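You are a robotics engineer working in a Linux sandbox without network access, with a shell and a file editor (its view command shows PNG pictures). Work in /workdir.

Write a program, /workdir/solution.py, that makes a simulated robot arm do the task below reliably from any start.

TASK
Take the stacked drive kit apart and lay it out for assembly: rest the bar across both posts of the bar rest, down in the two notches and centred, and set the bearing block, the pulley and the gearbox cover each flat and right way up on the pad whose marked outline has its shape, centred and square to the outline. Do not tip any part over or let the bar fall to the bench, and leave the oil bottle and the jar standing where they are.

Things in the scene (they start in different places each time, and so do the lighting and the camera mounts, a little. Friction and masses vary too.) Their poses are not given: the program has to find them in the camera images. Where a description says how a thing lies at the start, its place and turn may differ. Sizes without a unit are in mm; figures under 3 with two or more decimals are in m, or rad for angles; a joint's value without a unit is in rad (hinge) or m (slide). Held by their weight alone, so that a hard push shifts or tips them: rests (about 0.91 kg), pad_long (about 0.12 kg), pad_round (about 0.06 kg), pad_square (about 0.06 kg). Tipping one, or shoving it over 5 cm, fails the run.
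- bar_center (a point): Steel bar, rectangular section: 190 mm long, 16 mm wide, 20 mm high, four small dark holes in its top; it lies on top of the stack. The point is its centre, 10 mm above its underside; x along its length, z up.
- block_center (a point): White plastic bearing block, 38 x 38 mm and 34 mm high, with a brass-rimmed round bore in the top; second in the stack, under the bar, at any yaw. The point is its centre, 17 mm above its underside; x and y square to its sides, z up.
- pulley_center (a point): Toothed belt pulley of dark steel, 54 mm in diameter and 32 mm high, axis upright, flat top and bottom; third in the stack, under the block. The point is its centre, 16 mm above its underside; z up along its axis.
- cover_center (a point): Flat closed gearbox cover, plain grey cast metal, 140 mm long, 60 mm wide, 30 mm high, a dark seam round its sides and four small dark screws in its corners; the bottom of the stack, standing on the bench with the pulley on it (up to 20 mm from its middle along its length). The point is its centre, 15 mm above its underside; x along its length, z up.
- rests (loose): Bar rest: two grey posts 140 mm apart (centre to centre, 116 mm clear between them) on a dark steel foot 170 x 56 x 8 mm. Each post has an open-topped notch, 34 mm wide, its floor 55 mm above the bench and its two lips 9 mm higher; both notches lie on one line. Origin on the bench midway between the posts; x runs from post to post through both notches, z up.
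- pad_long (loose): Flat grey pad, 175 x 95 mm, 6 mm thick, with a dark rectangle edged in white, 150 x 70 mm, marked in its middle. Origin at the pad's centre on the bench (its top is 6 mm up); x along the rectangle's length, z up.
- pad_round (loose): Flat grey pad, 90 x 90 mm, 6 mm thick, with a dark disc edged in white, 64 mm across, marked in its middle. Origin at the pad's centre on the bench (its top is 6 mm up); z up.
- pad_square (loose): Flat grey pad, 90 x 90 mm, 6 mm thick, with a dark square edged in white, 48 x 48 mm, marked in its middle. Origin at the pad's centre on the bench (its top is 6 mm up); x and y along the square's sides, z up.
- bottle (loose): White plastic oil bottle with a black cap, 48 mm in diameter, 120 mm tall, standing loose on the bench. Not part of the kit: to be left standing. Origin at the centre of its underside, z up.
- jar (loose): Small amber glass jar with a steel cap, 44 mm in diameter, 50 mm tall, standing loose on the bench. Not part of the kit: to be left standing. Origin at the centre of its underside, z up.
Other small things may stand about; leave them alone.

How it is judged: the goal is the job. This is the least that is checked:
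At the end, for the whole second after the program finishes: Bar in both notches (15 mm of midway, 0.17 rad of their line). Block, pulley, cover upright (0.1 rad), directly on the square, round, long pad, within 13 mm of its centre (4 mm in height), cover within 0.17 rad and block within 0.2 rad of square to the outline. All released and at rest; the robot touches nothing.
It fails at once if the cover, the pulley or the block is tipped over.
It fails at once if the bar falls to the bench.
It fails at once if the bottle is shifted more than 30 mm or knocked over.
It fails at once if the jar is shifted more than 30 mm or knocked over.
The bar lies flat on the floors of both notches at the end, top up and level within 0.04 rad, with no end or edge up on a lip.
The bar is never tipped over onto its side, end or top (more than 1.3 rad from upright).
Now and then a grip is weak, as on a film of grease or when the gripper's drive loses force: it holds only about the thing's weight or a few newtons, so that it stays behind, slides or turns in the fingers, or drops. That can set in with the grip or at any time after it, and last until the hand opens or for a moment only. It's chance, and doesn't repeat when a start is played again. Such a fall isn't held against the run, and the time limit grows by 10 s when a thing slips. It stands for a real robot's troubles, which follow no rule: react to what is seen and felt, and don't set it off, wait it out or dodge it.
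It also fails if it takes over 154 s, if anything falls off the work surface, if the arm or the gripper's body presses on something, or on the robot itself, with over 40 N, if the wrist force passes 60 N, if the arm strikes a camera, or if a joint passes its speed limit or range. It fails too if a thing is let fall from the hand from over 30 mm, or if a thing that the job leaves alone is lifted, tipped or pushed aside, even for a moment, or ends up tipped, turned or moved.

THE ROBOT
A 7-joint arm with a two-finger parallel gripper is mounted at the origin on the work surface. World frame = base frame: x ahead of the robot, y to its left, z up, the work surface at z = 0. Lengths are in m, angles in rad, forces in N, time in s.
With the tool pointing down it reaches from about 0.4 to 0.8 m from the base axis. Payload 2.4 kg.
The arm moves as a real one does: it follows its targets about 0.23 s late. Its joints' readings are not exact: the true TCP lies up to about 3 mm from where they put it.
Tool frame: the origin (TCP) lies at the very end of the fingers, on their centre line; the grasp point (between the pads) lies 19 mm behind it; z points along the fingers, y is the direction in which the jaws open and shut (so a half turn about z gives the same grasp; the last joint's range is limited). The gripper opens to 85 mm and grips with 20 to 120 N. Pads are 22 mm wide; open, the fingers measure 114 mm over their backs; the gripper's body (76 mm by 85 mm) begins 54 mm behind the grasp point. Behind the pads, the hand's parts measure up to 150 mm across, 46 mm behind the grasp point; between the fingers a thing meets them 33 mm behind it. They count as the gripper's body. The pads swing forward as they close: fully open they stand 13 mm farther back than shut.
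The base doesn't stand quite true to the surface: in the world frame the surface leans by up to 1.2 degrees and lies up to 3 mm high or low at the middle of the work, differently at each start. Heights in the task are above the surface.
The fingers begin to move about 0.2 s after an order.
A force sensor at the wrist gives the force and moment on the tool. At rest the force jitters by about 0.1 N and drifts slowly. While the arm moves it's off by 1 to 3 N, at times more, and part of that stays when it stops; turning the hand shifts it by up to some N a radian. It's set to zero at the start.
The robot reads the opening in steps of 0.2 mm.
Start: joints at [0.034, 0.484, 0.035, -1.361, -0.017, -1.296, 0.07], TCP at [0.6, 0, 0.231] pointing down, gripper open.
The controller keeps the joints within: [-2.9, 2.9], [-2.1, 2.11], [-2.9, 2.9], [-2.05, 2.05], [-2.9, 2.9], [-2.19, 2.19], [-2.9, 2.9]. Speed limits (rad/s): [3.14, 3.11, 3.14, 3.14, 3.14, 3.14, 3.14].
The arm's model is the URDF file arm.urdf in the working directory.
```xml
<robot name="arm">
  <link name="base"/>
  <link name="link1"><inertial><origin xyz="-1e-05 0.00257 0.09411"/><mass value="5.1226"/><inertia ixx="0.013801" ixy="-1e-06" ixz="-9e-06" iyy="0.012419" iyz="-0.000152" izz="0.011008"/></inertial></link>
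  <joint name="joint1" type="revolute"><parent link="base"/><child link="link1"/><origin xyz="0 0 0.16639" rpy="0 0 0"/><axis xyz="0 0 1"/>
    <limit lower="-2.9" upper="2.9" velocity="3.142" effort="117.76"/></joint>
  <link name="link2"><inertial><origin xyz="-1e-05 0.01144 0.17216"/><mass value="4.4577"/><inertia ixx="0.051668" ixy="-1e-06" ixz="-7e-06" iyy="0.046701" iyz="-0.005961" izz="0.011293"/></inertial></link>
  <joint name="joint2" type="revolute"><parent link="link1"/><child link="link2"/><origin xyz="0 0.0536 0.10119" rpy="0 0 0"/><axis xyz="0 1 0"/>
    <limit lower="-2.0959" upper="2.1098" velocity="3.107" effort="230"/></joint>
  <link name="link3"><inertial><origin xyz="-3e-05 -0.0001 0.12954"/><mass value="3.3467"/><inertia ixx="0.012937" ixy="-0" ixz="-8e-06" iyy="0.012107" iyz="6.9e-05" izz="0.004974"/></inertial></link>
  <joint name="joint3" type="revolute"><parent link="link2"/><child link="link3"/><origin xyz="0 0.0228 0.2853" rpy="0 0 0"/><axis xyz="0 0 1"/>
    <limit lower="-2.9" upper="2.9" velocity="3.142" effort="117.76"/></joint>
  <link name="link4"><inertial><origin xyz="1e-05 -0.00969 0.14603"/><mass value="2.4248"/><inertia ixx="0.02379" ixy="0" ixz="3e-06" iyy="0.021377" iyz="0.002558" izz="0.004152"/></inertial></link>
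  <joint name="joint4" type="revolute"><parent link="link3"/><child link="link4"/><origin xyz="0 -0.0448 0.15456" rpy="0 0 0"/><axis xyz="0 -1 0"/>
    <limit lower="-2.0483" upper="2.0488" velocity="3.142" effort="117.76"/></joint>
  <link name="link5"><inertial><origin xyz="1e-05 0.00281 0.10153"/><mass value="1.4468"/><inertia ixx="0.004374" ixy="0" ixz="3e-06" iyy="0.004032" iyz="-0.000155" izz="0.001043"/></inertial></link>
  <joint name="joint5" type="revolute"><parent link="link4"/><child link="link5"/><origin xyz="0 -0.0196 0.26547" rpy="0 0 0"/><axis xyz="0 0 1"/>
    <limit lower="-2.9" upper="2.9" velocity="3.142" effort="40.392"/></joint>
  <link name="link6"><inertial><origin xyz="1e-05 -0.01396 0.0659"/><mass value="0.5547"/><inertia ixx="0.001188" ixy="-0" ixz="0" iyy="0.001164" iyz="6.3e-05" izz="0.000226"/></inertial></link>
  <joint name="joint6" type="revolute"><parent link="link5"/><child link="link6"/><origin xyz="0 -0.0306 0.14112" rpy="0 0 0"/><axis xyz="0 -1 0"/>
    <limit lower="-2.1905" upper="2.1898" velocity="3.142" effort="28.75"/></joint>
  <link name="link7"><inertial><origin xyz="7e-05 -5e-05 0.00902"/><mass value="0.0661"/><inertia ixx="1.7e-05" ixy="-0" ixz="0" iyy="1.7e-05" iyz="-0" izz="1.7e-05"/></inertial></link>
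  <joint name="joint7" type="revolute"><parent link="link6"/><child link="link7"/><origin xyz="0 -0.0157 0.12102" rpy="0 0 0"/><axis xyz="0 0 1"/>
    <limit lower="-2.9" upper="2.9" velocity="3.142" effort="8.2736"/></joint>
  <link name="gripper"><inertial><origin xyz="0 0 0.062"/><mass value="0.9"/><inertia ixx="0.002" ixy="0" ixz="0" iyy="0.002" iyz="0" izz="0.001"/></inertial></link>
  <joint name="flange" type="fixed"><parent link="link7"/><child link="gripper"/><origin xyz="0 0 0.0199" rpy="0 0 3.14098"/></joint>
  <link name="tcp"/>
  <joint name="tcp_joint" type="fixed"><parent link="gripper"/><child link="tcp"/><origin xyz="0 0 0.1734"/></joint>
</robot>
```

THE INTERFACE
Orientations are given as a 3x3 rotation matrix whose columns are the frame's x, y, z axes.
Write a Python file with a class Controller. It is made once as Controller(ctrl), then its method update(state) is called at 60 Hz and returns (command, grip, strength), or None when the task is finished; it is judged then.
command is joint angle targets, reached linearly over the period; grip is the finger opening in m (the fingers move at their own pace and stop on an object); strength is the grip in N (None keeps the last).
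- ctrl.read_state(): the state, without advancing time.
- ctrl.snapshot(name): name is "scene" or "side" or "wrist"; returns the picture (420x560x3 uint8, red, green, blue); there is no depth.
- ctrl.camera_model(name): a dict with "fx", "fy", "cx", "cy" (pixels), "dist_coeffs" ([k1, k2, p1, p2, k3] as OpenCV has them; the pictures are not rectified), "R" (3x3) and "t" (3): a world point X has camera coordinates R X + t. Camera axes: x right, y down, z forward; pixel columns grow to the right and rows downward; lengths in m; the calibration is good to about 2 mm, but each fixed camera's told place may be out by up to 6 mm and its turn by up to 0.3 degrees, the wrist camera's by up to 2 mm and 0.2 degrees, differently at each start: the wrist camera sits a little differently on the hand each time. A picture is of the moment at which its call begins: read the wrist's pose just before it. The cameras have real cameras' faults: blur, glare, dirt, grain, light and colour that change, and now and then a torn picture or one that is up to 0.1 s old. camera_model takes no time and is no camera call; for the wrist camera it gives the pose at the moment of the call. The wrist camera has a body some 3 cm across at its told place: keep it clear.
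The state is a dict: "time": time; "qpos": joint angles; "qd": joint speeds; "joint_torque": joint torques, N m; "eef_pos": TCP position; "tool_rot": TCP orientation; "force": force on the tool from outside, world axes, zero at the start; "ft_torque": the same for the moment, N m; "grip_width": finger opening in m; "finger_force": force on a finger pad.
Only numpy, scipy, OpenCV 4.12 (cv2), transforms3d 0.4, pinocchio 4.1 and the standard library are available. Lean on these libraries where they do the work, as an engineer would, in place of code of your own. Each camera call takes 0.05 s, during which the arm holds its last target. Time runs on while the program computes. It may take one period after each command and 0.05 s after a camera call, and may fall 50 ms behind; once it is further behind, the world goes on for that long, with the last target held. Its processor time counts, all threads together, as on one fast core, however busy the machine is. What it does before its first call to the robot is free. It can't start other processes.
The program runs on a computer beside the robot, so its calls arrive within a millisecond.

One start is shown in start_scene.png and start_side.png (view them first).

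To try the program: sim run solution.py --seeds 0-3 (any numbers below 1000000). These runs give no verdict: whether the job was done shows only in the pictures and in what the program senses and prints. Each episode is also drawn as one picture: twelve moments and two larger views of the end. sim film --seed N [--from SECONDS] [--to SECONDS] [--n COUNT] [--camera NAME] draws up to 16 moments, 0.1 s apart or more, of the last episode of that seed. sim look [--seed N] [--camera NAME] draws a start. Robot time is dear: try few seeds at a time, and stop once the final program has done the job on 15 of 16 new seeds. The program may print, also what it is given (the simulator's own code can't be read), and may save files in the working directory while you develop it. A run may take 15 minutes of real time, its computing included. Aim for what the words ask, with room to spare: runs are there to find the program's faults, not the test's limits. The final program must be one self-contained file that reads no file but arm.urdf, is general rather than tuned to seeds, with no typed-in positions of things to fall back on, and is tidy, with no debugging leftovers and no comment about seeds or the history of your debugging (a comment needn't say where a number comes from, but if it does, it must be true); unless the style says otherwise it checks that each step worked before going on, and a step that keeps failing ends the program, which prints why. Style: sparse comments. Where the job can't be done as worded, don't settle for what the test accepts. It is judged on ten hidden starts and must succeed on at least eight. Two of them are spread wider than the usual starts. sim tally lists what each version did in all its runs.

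View /workdir/start_scene.png

View /workdir/start_side.png

```bash
cd /workdir; ls -la; sim --help; nproc; python -V; cat arm.urdf | head -5
```

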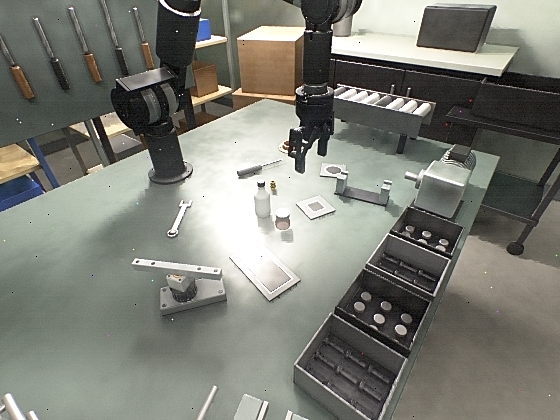

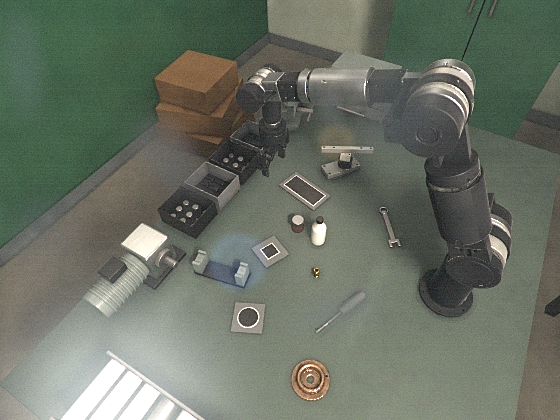

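```text
total 840
drwxr-xr-x  3 agent agent   4096 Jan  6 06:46 .
drwxr-xr-x 23 root  root    4096 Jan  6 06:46 ..
-rw-r--r--  1 agent agent   3470 Jan  1  1970 arm.urdf
drwxr-xr-x  2 agent agent   4096 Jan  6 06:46 pics
-rw-r--r--  1 agent agent 397792 Jan  1  1970 start_scene.png
-rw-r--r--  1 agent agent 442342 Jan  1  1970 start_side.png
usage: sim [-h] {run,look,film,tally} ...

positional arguments:
  {run,look,film,tally}

options:
  -h, --help            show this help message and exit
4
Python 3.13.15
<robot name="arm">
  <link name="base"/>
  <link name="link1"><inertial><origin xyz="-1e-05 0.00257 0.09411"/><mass value="5.1226"/><inertia ixx="0.013801" ixy="-1e-06" ixz="-9e-06" iyy="0.012419" iyz="-0.000152" izz="0.011008"/></inertial></link>
  <joint name="joint1" type="revolute"><parent link="base"/><child link="link1"/><origin xyz="0 0 0.16639" rpy="0 0 0"/><axis xyz="0 0 1"/>
    <limit lower="-2.9" upper="2.9" velocity="3.142" effort="117.76"/></joint>
```

```bash
cd /workdir; ls pics; sim run --help; sim look --help; sim film --help; sim tally --help; sim tally; python -c "import matplotlib; print('mpl')"; pip list 2>/dev/null
```

```text
usage: sim run [-h] [--seeds SEEDS] [--film] program

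positional arguments:
  program

options:
  -h, --help     show this help message and exit
  --seeds SEEDS
  --film
usage: sim look [-h] [--seed SEED] [--camera CAMERA]

options:
  -h, --help       show this help message and exit
  --seed SEED
  --camera CAMERA
usage: sim film [-h] [--seed SEED] [--from START] [--to STOP] [--n N]
                [--camera CAMERA]

options:
  -h, --help       show this help message and exit
  --seed SEED
  --from START
  --to STOP
  --n N
  --camera CAMERA
usage: sim tally [-h] [program]

positional arguments:
  program

options:
  -h, --help  show this help message and exit
no runs yet
Traceback (most recent call last):
  File "<string>", line 1, in <module>
    import matplotlib; print('mpl')
    ^^^^^^^^^^^^^^^^^
ModuleNotFoundError: No module named 'matplotlib'
```

```bash
cd /workdir; for s in 1 2 3; do sim look --seed $s; done; sim look --seed 1 --camera wrist; ls pics
```

```text
picture: /workdir/pics/look_1.png
picture: /workdir/pics/look_2.png
picture: /workdir/pics/look_3.png
picture: /workdir/pics/look_4.png
look_1.png
look_2.png
look_3.png
look_4.png
```

View /workdir/pics/look_1.png

View /workdir/pics/look_2.png

View /workdir/pics/look_3.png

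View /workdir/pics/look_4.png

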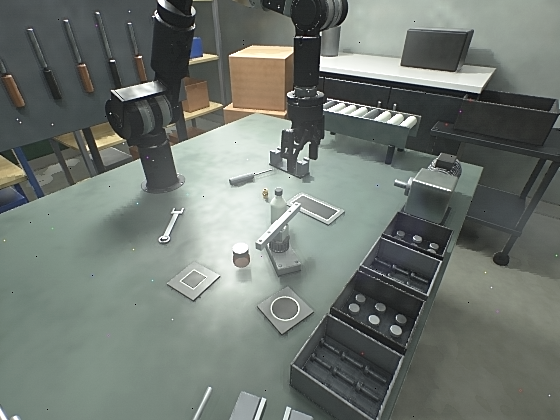

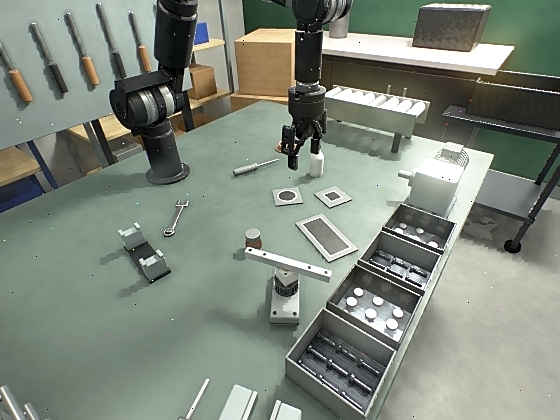

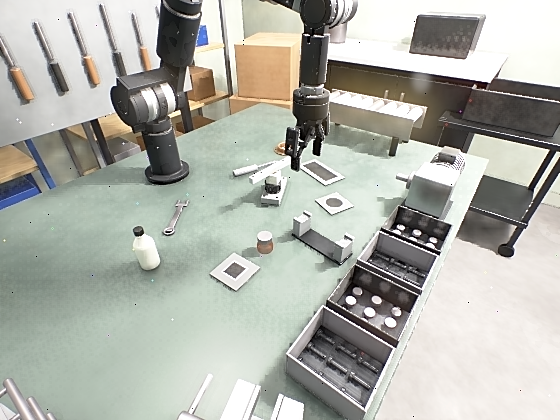

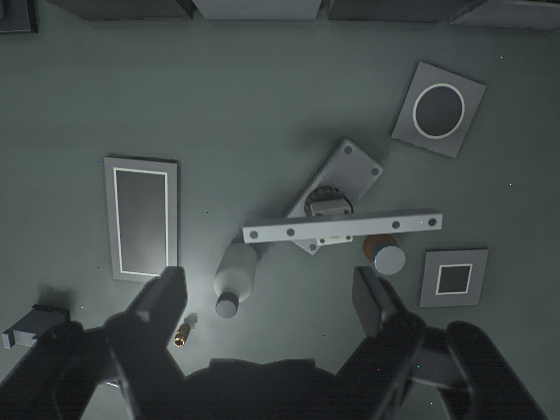

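```bash
mkdir -p /workdir/dev /workdir/data; cd /workdir; cat > dev/probe.py <<'E'
import numpy as np
np.set_printoptions(precision=4,suppress=True,linewidth=150)
class Controller:
    def __init__(s,ctrl):
        st=ctrl.read_state(); print(st)
        for n in ("scene","side","wrist"):
            m=ctrl.camera_model(n); print(n,m)
            R=np.array(m['R']);t=np.array(m['t']); c=-R.T@t
            print('centre',c)
        T=np.array(st['tool_rot'])
        print('in tool',T.T@(c-st['eef_pos']),T.T@R.T)
        print([a for a in dir(ctrl)])
    def update(s,st): return None
E
sim run dev/probe.py --seeds 1
```

```text
seed 1: ran (1.3 s)
  peaks (forces smoothed over 0.04 s; joint_speed as a share of its limit): {'wrist_N': 0.01, 'joint_speed': 0.0}
  printed:
    {'time': 0.0, 'qpos': array([ 0.0337,  0.4855,  0.0354, -1.3619, -0.017 , -1.2965,  0.0701]), 'qd': array([-0.0009,  0.0001,  0.0012,  0.001 ,  0.0006,  0.0011,  0.0004]), 'joint_torque': array([ -0.0939, -34.6081,  -1.4267,  14.3543,  -0.6069,   0.0459,   0.0103]), 'eef_pos': array([0.5996, 0.0001, 0.2303]), 'tool_rot': array([[ 1.    ,  0.0001, -0.002 ],
           [ 0.0001, -1.    ,  0.    ],
           [-0.002 , -0.    , -1.    ]]), 'force': array([0., 0., 0.]), 'ft_torque': array([ 0.0033, -0.0075,  0.0022]), 'finger_force': 0.0, 'grip_width': 0.085478}
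    scene {'fx': 305.08333333333337, 'fy': 305.08333333333337, 'cx': 279.7916666666667, 'cy': 209.79166666666666, 'dist_coeffs': array([0., 0., 0., 0., 0.]), 'R': array([[ 0.8122,  0.5833, -0.0065],
           [ 0.3256, -0.4627, -0.8246],
           [-0.484 ,  0.6676, -0.5657]]), 't': array([-0.4348, -0.0994,  1.1354])}
    centre [ 0.9351 -0.5504  0.5576]
    side {'fx': 377.475, 'fy': 377.06666666666666, 'cx': 287.94083333333333, 'cy': 210.02499999999998, 'dist_coeffs': array([-0.0546,  0.0641,  0.0003, -0.    , -0.0207]), 'R': array([[-0.8785, -0.4778,  0.0018],
           [-0.3693,  0.6767, -0.637 ],
           [ 0.3031, -0.5602, -0.7709]]), 't': array([0.4719, 0.2486, 1.1503])}
    centre [0.1577 0.7016 1.0443]
    wrist {'fx': 292.0166666666667, 'fy': 296.15833333333336, 'cx': 279.5, 'cy': 209.5, 'dist_coeffs': array([-0.0428, -0.001 ,  0.    ,  0.    ,  0.    ]), 'R': array([[ 0.0011, -1.    , -0.0005],
           [-0.9496, -0.0012,  0.3134],
           [-0.3134,  0.0001, -0.9496]]), 't': array([-0.0044,  0.5293,  0.5681])}
    centre [ 0.6807 -0.0038  0.3736]
    in tool [ 0.0809  0.0039 -0.1435] [[ 0.001  -0.9502 -0.3115]
     [ 1.      0.0011 -0.0001]
     [ 0.0005 -0.3115  0.9502]]
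    ['IKError', '__class__', '__delattr__', '__dict__', '__dir__', '__doc__', '__eq__', '__format__', '__ge__', '__getattribute__', '__getstate__', '__gt__', '__hash__', '__init__', '__init_subclass__', '__le__', '__lt__', '__module__', '__ne__', '__new__', '__reduce__', '__reduce_ex__', '__repr__', '__setattr__', '__sizeof__', '__str__', '__subclasshook__', '__weakref__', 'camera_model', 'read_state', 'snapshot']
1 run
```

```bash
cd /workdir; cat > dev/collect.py <<'E'
import numpy as np, pinocchio as pin, pickle, os, time
class Controller:
    def __init__(s,ctrl):
        s.m=pin.buildModelFromUrdf('arm.urdf'); s.d=s.m.createData(); s.f=s.m.getFrameId('tcp')
        s.c=ctrl; s.st=ctrl.read_state(); s.q=np.array(s.st['qpos']); s.g=0.085
        s.gen=s.run(); s.shots=[]; s.log=[]
    def ik(s,p,R,q):
        q=q.copy()
        for i in range(30):
            pin.framesForwardKinematics(s.m,s.d,q); M=s.d.oMf[s.f]
            e=np.r_[p-M.translation,pin.log3(R@M.rotation.T)]
            if np.abs(e).max()<1e-5: break
            J=pin.computeFrameJacobian(s.m,s.d,q,s.f,pin.LOCAL_WORLD_ALIGNED)
            q+=J.T@np.linalg.solve(J@J.T+1e-5*np.eye(6),e)
        return q
    def move(s,p,yaw,T):
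        pin.framesForwardKinematics(s.m,s.d,s.q); M=s.d.oMf[s.f].copy()
        c,sn=np.cos(yaw),np.sin(yaw); R=np.array([[c,sn,0],[sn,-c,0],[0,0,-1.]])
        w=pin.log3(R@M.rotation.T); n=int(T*60)
        for i in range(1,n+1):
            u=i/n; u=u**3*(10-15*u+6*u*u)
            s.q=s.ik(M.translation+u*(np.array(p)-M.translation),pin.exp3(w*u)@M.rotation,s.q); yield
        for i in range(36): yield
    def shot(s,n):
        st=s.c.read_state(); m=s.c.camera_model(n); im=s.c.snapshot(n)
        s.shots.append(dict(name=n,cam=m,img=im,st=st))
    def run(s):
        s.shot('wrist')
        for p,yaw in [((0.58,0,0.34),0),((0.56,-0.22,0.33),-0.15),((0.56,0.22,0.33),0.15)]:
            yield from s.move(p,yaw,1.4); s.shot('wrist'); yield; s.shot('scene'); yield; s.shot('side'); yield
        for p,yaw in [((0.56,0.25,0.2),0),((0.62,0.0,0.19),0),((0.56,-0.25,0.2),0)]:
            yield from s.move(p,yaw,1.2); s.shot('wrist'); yield
        s.g=0
        for i in range(80): yield
        s.shot('wrist')
        k=len(os.listdir('data'))
        pickle.dump(dict(shots=s.shots,log=s.log),open('data/s%d_%d.pkl'%(k,os.getpid()),'wb')); print(k)
    def update(s,st):
        s.st=st
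        try: next(s.gen)
        except StopIteration: return None
        s.log.append((st,s.q.copy(),s.g))
        return s.q,s.g,40
E
time sim run dev/collect.py --seeds 0-5; ls data pics
```

```text
seed 0: ran (14.93 s)
  peaks (forces smoothed over 0.04 s; joint_speed as a share of its limit): {'wrist_N': 1.16, 'joint_speed': 0.25}
  printed:
    3
seed 1: ran (14.93 s)
  peaks (forces smoothed over 0.04 s; joint_speed as a share of its limit): {'wrist_N': 1.16, 'joint_speed': 0.25}
  printed:
    1
seed 2: ran (14.93 s)
  peaks (forces smoothed over 0.04 s; joint_speed as a share of its limit): {'wrist_N': 1.16, 'joint_speed': 0.25}
  printed:
    2
seed 3: ran (14.93 s)
  peaks (forces smoothed over 0.04 s; joint_speed as a share of its limit): {'wrist_N': 1.16, 'joint_speed': 0.25}
  printed:
    0
seed 4: ran (14.93 s)
  peaks (forces smoothed over 0.04 s; joint_speed as a share of its limit): {'wrist_N': 1.17, 'joint_speed': 0.25}
  printed:
    5
seed 5: ran (14.93 s)
  peaks (forces smoothed over 0.04 s; joint_speed as a share of its limit): {'wrist_N': 1.16, 'joint_speed': 0.25}
  printed:
    4
seed 0 drawn, picture: /workdir/pics/film_7_0.png
seed 1 drawn, picture: /workdir/pics/film_7_1.png
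seed 2 drawn, picture: /workdir/pics/film_7_2.png
seed 3 drawn, picture: /workdir/pics/film_7_3.png
seed 4 drawn, picture: /workdir/pics/film_7_4.png
seed 5 drawn, picture: /workdir/pics/film_7_5.png
6 run
data:
s0_1216.pkl
s1_1213.pkl
s2_1217.pkl
s3_1212.pkl
s4_4349.pkl
s5_4346.pkl

pics:
film_7_0.png
film_7_1.png
film_7_2.png
film_7_3.png
film_7_4.png
film_7_5.png
look_1.png
look_2.png
look_3.png
look_4.png

real	0m36.638s
user	0m0.030s
sys	0m0.000s
```

```bash
cd /workdir; cd data; mv s3_1212.pkl c0.pkl; mv s1_1213.pkl c1.pkl; mv s2_1217.pkl c2.pkl; mv s0_1216.pkl c3.pkl; mv s5_4346.pkl c4.pkl; mv s4_4349.pkl c5.pkl; cd ..
cat > dev/show.py <<'E'
import pickle,cv2,numpy as np
rows=[]
for k in range(6):
    D=pickle.load(open(f'data/c{k}.pkl','rb'))
    W=[s['img'] for s in D['shots'] if s['name']=='wrist']
    rows.append(np.hstack([W[3],W[1],W[2]]))
    cv2.imwrite(f'/tmp/c{k}.png',np.vstack([np.hstack([W[3],W[1],W[2]]),np.hstack([W[4],W[5],W[7]])])[...,::-1])
cv2.imwrite('/tmp/a.png',np.vstack(rows[:3])[...,::-1]);cv2.imwrite('/tmp/b.png',np.vstack(rows[3:])[...,::-1])
L=D['log']
t=np.array([l[0]['time'] for l in L]);q=np.array([l[0]['qpos'] for l in L]);c=np.array([l[1] for l in L])
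for i in range(120,250,5): print(round(t[i],3),np.round([c[i,0],q[i,0],c[i,1],q[i,1]],4),np.round(L[i][0]['force'],2))
for l in L[-82::5]: print(round(l[0]['time'],3),l[2],l[0]['grip_width'],l[0]['finger_force'])
E
python dev/show.py
```

View /tmp/a.png

View /tmp/b.png

```text
2.05 [0.027  0.0271 0.3944 0.3946] [ 0.12 -0.1  -0.06]
2.283 [0.0269 0.027  0.3944 0.3945] [ 0.02 -0.14 -0.16]
2.367 [0.0248 0.027  0.3943 0.3944] [ 0.01 -0.1  -0.12]
2.45 [0.0185 0.0268 0.3938 0.3944] [-0.08 -0.22 -0.03]
2.533 [0.0064 0.0253 0.3932 0.3943] [ 0.12 -0.12  0.02]
2.617 [-0.0118  0.021   0.393   0.394 ] [0.28 1.03 0.22]
2.7 [-0.036   0.0123  0.3937  0.3936] [0.81 0.78 0.75]
2.783 [-0.0654 -0.0019  0.3963  0.3932] [1.28 0.77 0.7 ]
2.867 [-0.0987 -0.0219  0.4012  0.3932] [-1.32  1.09 -1.24]
2.95 [-0.1341 -0.0472  0.4086  0.3936] [ 1.5  -0.38  0.98]
3.033 [-0.1696 -0.0767  0.4182  0.3964] [ 2.24 -0.58 -0.68]
3.117 [-0.2032 -0.1094  0.4292  0.402 ] [-0.6  -1.21  0.19]
3.2 [-0.2329 -0.1434  0.4404  0.4098] [ 1.89 -1.36  2.88]
3.283 [-0.257  -0.177   0.4504  0.4193] [-0.85 -0.23  2.46]
3.367 [-0.2747 -0.2085  0.4584  0.4296] [0.77 0.59 1.57]
3.45 [-0.2857 -0.2359  0.4635  0.4397] [-1.99 -1.2   0.33]
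3.533 [-0.2907 -0.2577  0.466   0.4489] [-0.17 -0.79 -0.63]
3.617 [-0.2918 -0.2731  0.4665  0.4563] [-1.11 -0.2  -0.83]
3.7 [-0.2918 -0.2825  0.4665  0.4612] [ 0.54  0.23 -0.19]
3.783 [-0.2918 -0.2872  0.4665  0.4638] [ 0.38 -0.44 -0.25]
3.867 [-0.2918 -0.2891  0.4665  0.4649] [ 0.35 -0.24 -0.36]
3.95 [-0.2918 -0.2898  0.4665  0.4654] [-0.07 -0.05  0.08]
4.033 [-0.2918 -0.2903  0.4665  0.4658] [ 0.29 -0.2   0.21]
4.117 [-0.2918 -0.2906  0.4665  0.466 ] [0.01 0.07 0.07]
4.2 [-0.2918 -0.2909  0.4665  0.4661] [ 0.01 -0.11  0.14]
4.383 [-0.2918 -0.2915  0.4665  0.4664] [ 0.17 -0.14  0.14]
12.167 0.085 0.085004 0.0
12.3 0 0.085004 0.0
12.383 0 0.085004 0.0
12.467 0 0.08358199999999999 0.0
12.55 0 0.072838 0.0
12.633 0 0.060987999999999994 0.0
12.717 0 0.048664 0.0
12.8 0 0.035708 0.0
12.883 0 0.022435999999999998 0.0
12.967 0 0.009321999999999999 0.0
13.05 0 0.000158 0.0
13.133 0 0.0 0.0
13.217 0 0.0 0.0
13.3 0 0.0 0.0
13.383 0 0.0 0.0
13.467 0 0.0 0.0
13.55 0 0.0 0.0
```

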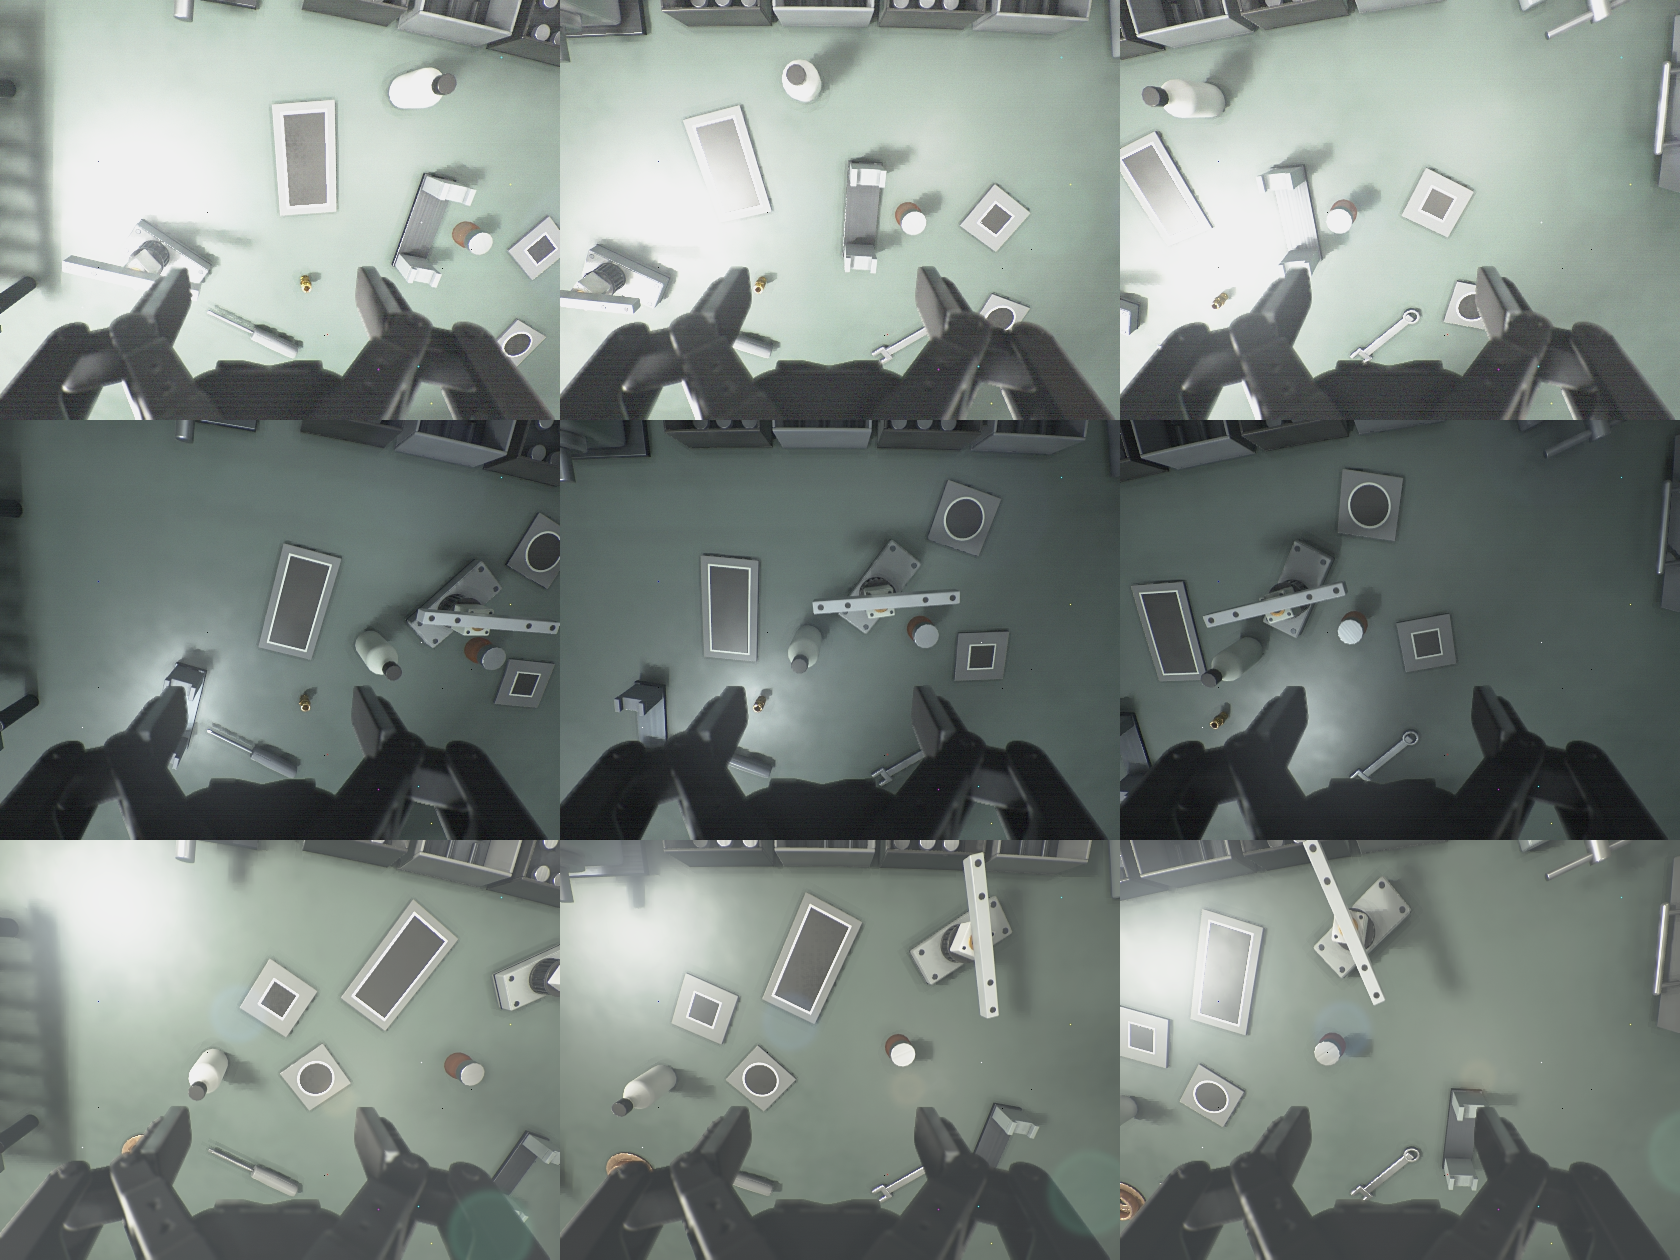

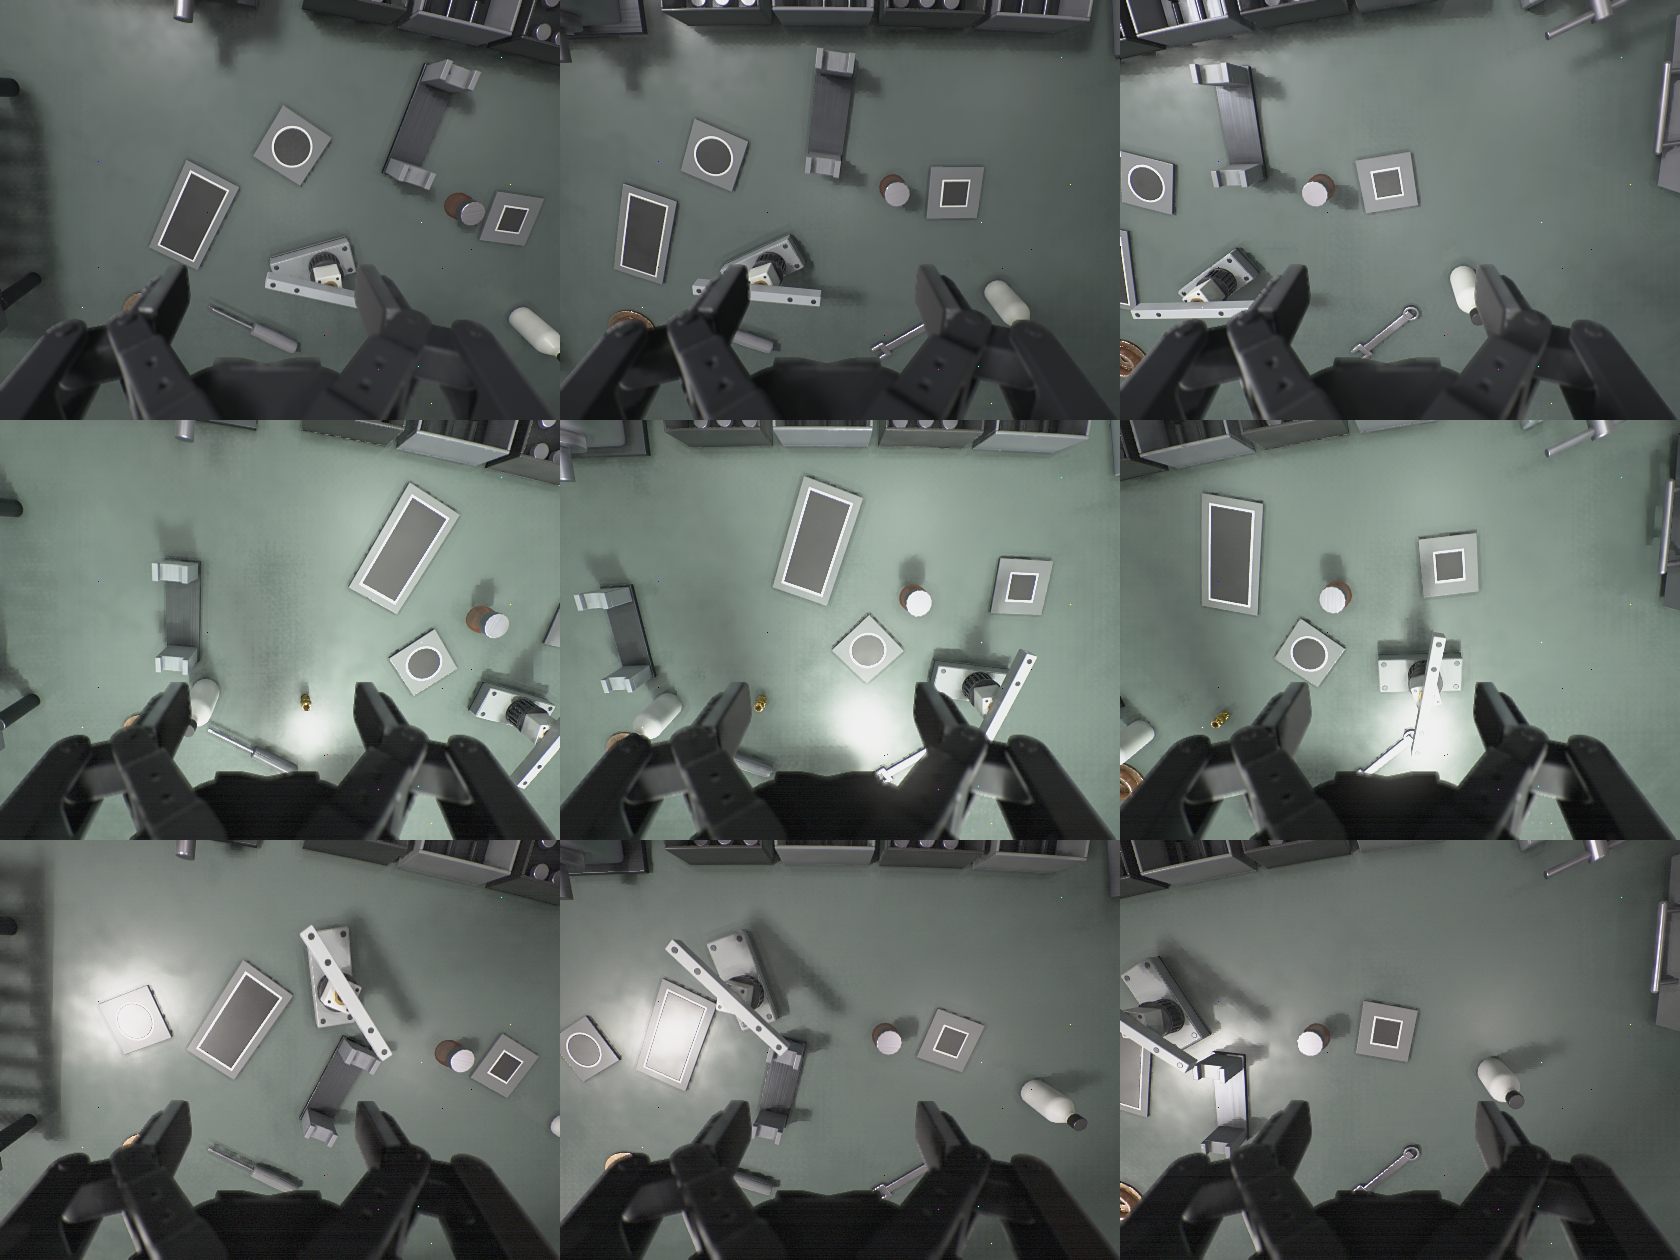

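```bash
cd /workdir; cat > dev/show2.py <<'E'
import pickle,cv2,numpy as np
def W(k): return [s['img'] for s in pickle.load(open(f'data/c{k}.pkl','rb'))['shots'] if s['name']=='wrist']
a=[W(1)[5],W(5)[5],W(3)[5],W(4)[7]]
a=[cv2.resize(x,None,fx=1.7,fy=1.7,interpolation=cv2.INTER_CUBIC) for x in a]
cv2.imwrite('/tmp/a.png',np.vstack([np.hstack(a[:2]),np.hstack(a[2:])])[...,::-1])
E
python dev/show2.py
```

View /tmp/a.png

View /workdir/pics/film_7_0.png

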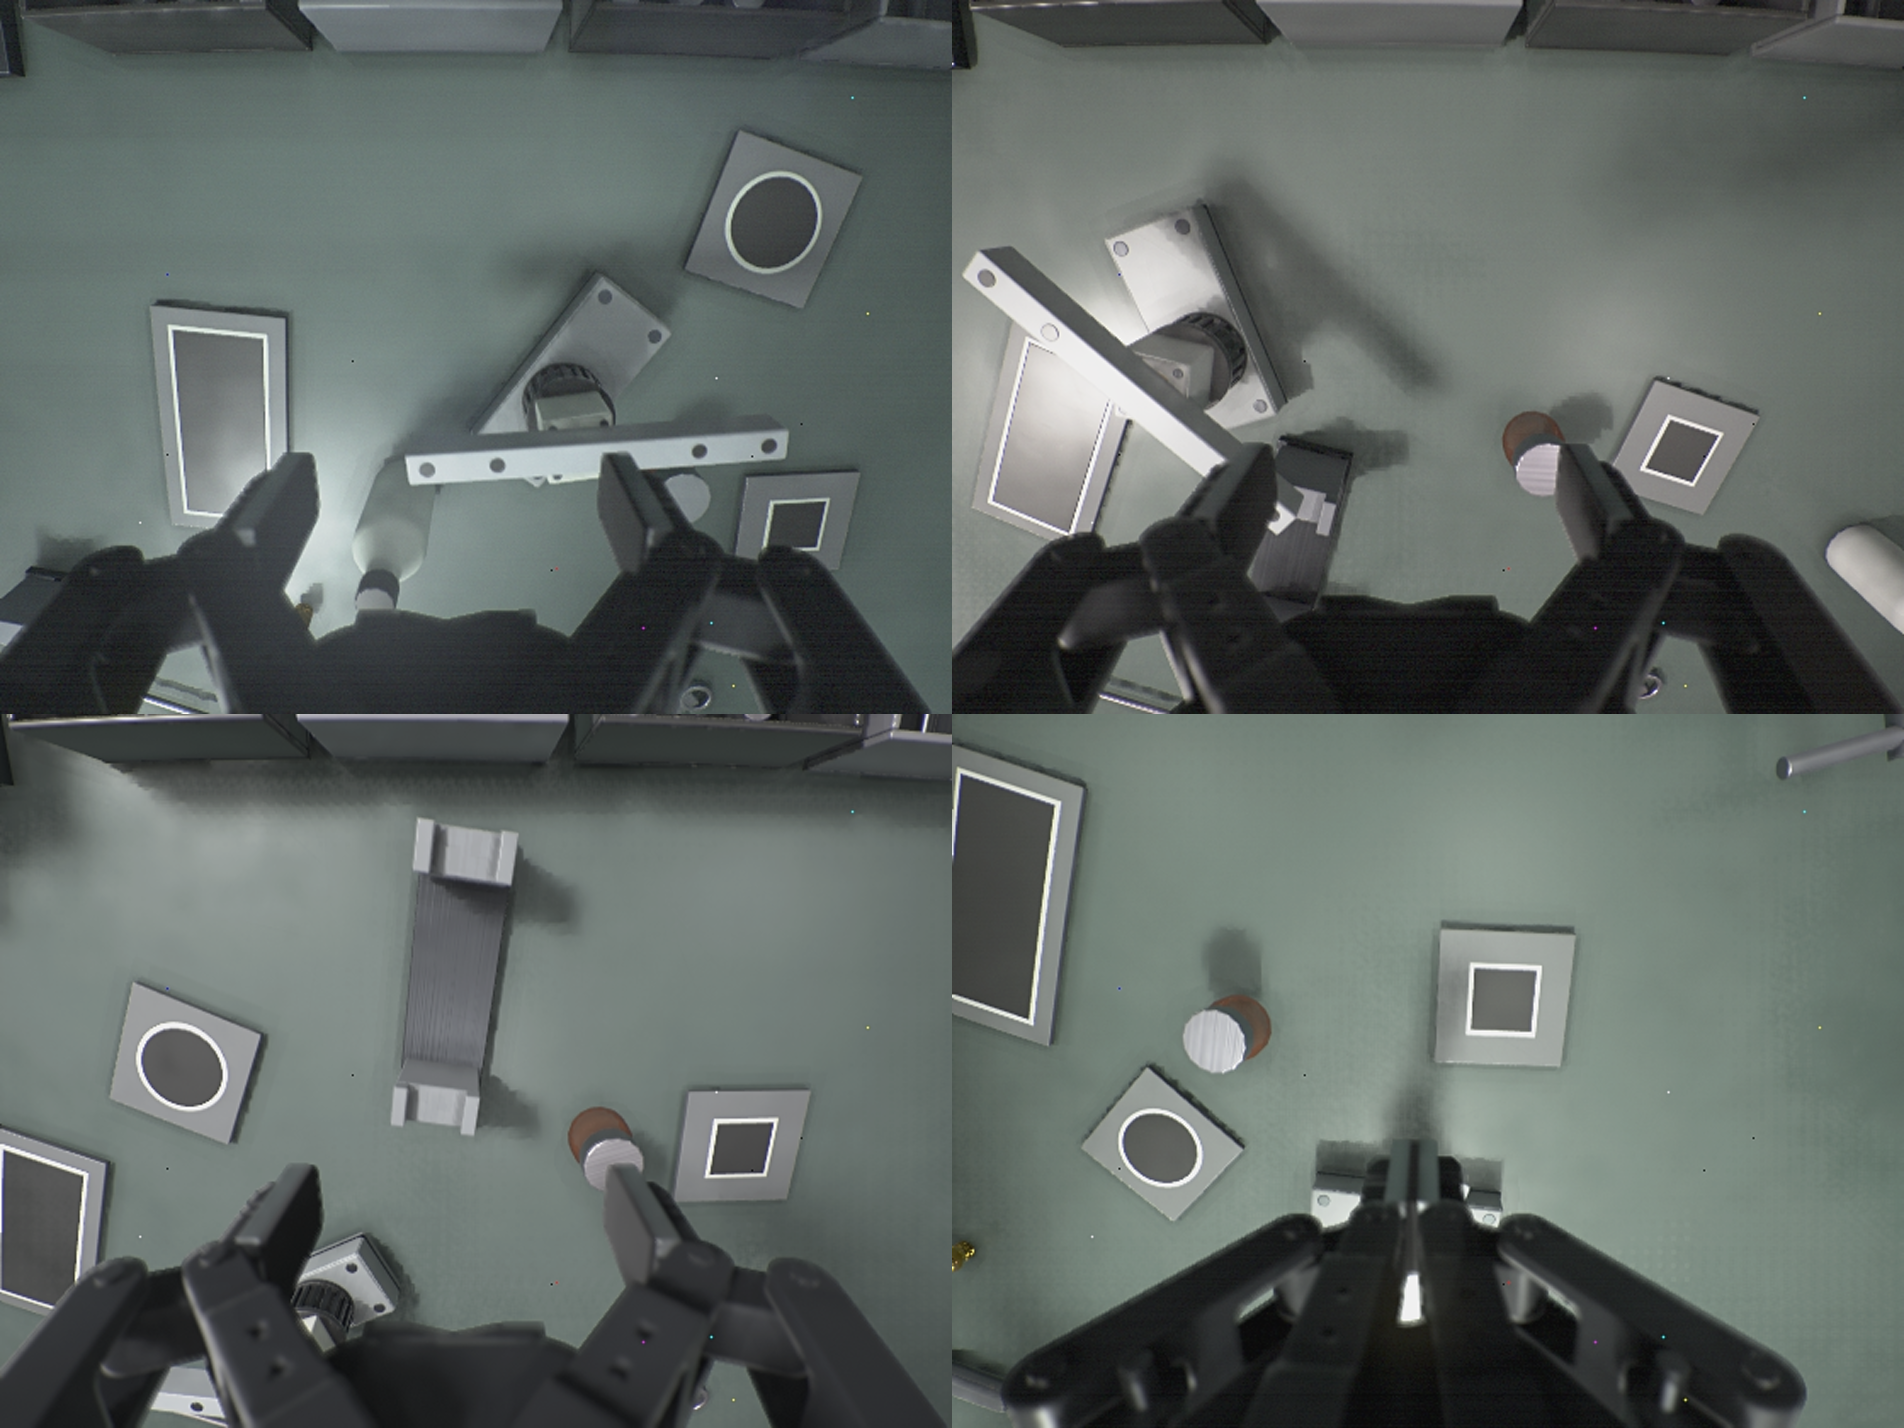

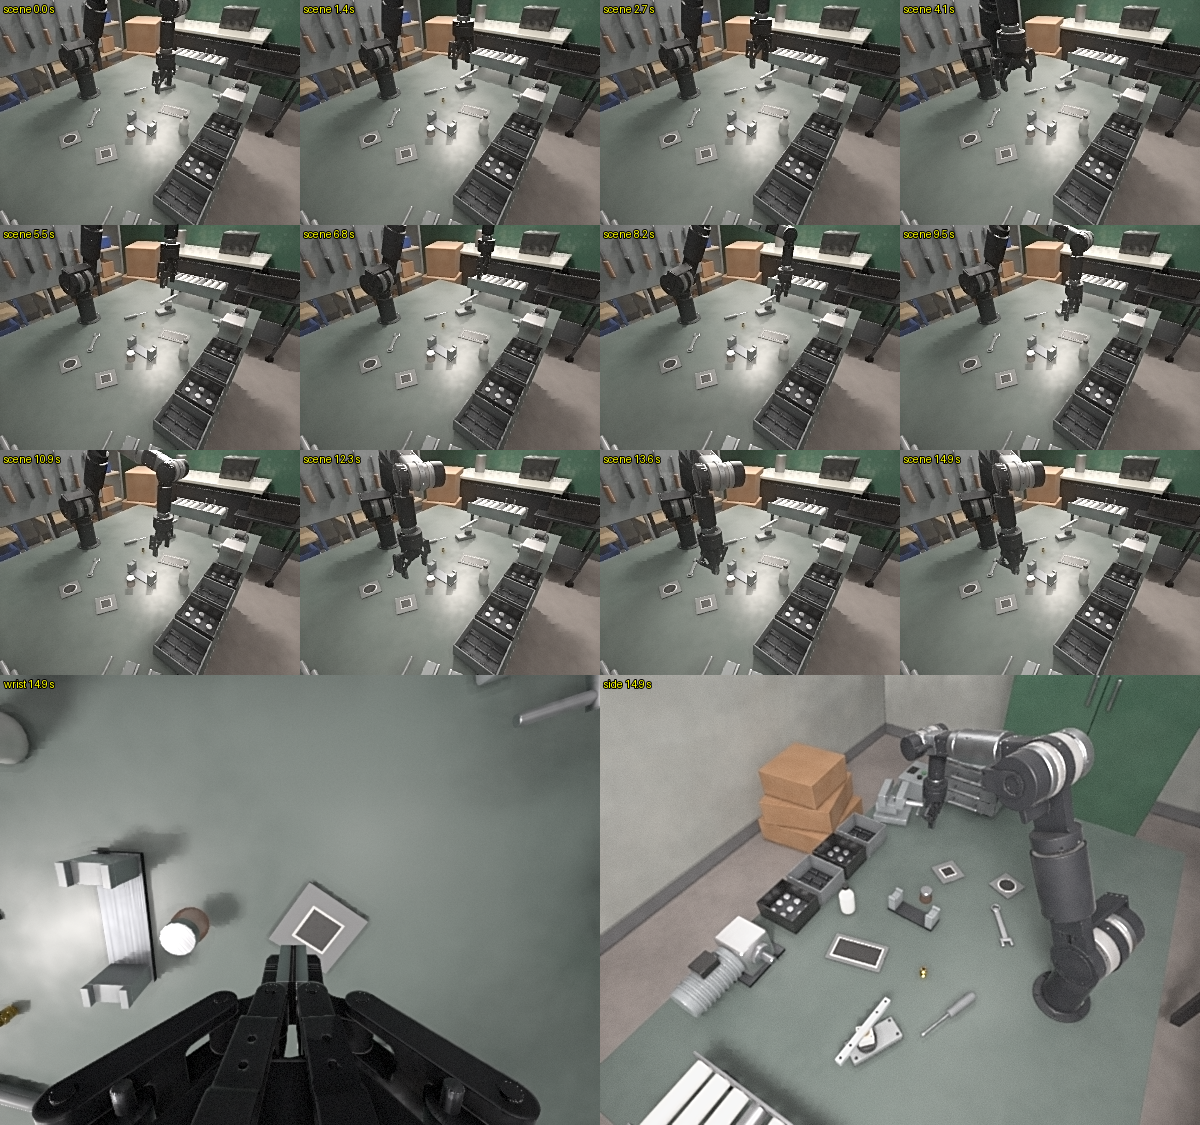

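```bash
cd /workdir; cat > dev/rect.py <<'E'
import pickle,cv2,numpy as np
def load(k): return pickle.load(open(f'data/c{k}.pkl','rb'))['shots']
def proj(m,X):
    K=np.array([[m['fx'],0,m['cx']],[0,m['fy'],m['cy']],[0,0,1]])
    return cv2.projectPoints(X.reshape(-1,3),cv2.Rodrigues(m['R'])[0],m['t'],K,m['dist_coeffs'])[0].reshape(X.shape[:-1]+(2,)).astype('f4')
def rect(s,z,x0,x1,y0,y1,r):
    x,y=np.meshgrid(np.arange(x1,x0,-r),np.arange(y1,y0,-r),indexing='ij')
    uv=proj(s['cam'],np.dstack([x,y,np.full_like(x,z)]))
    return cv2.remap(s['img'],uv,None,cv2.INTER_CUBIC)
if __name__=='__main__':
    o=[]
    for k in range(6):
        S=[s for s in load(k) if s['name']=='side']
        im=rect(S[1],0,0.2,0.95,-0.6,0.6,0.002).copy()
        for x in np.arange(0.2,0.95,0.1): cv2.line(im,(0,int((0.95-x)/.002)),(8,int((0.95-x)/.002)),(255,0,0)); cv2.putText(im,'%.1f'%x,(10,int((0.95-x)/.002)),0,0.4,(255,0,0))
        for y in np.arange(-0.5,0.6,0.1): cv2.putText(im,'|%.1f'%y,(int((0.6-y)/.002),370),0,0.4,(255,0,0))
        o.append(im)
    cv2.imwrite('/tmp/a.png',np.vstack([np.hstack(o[:3]),np.hstack(o[3:])])[...,::-1])
E
python dev/rect.py
```

View /tmp/a.png

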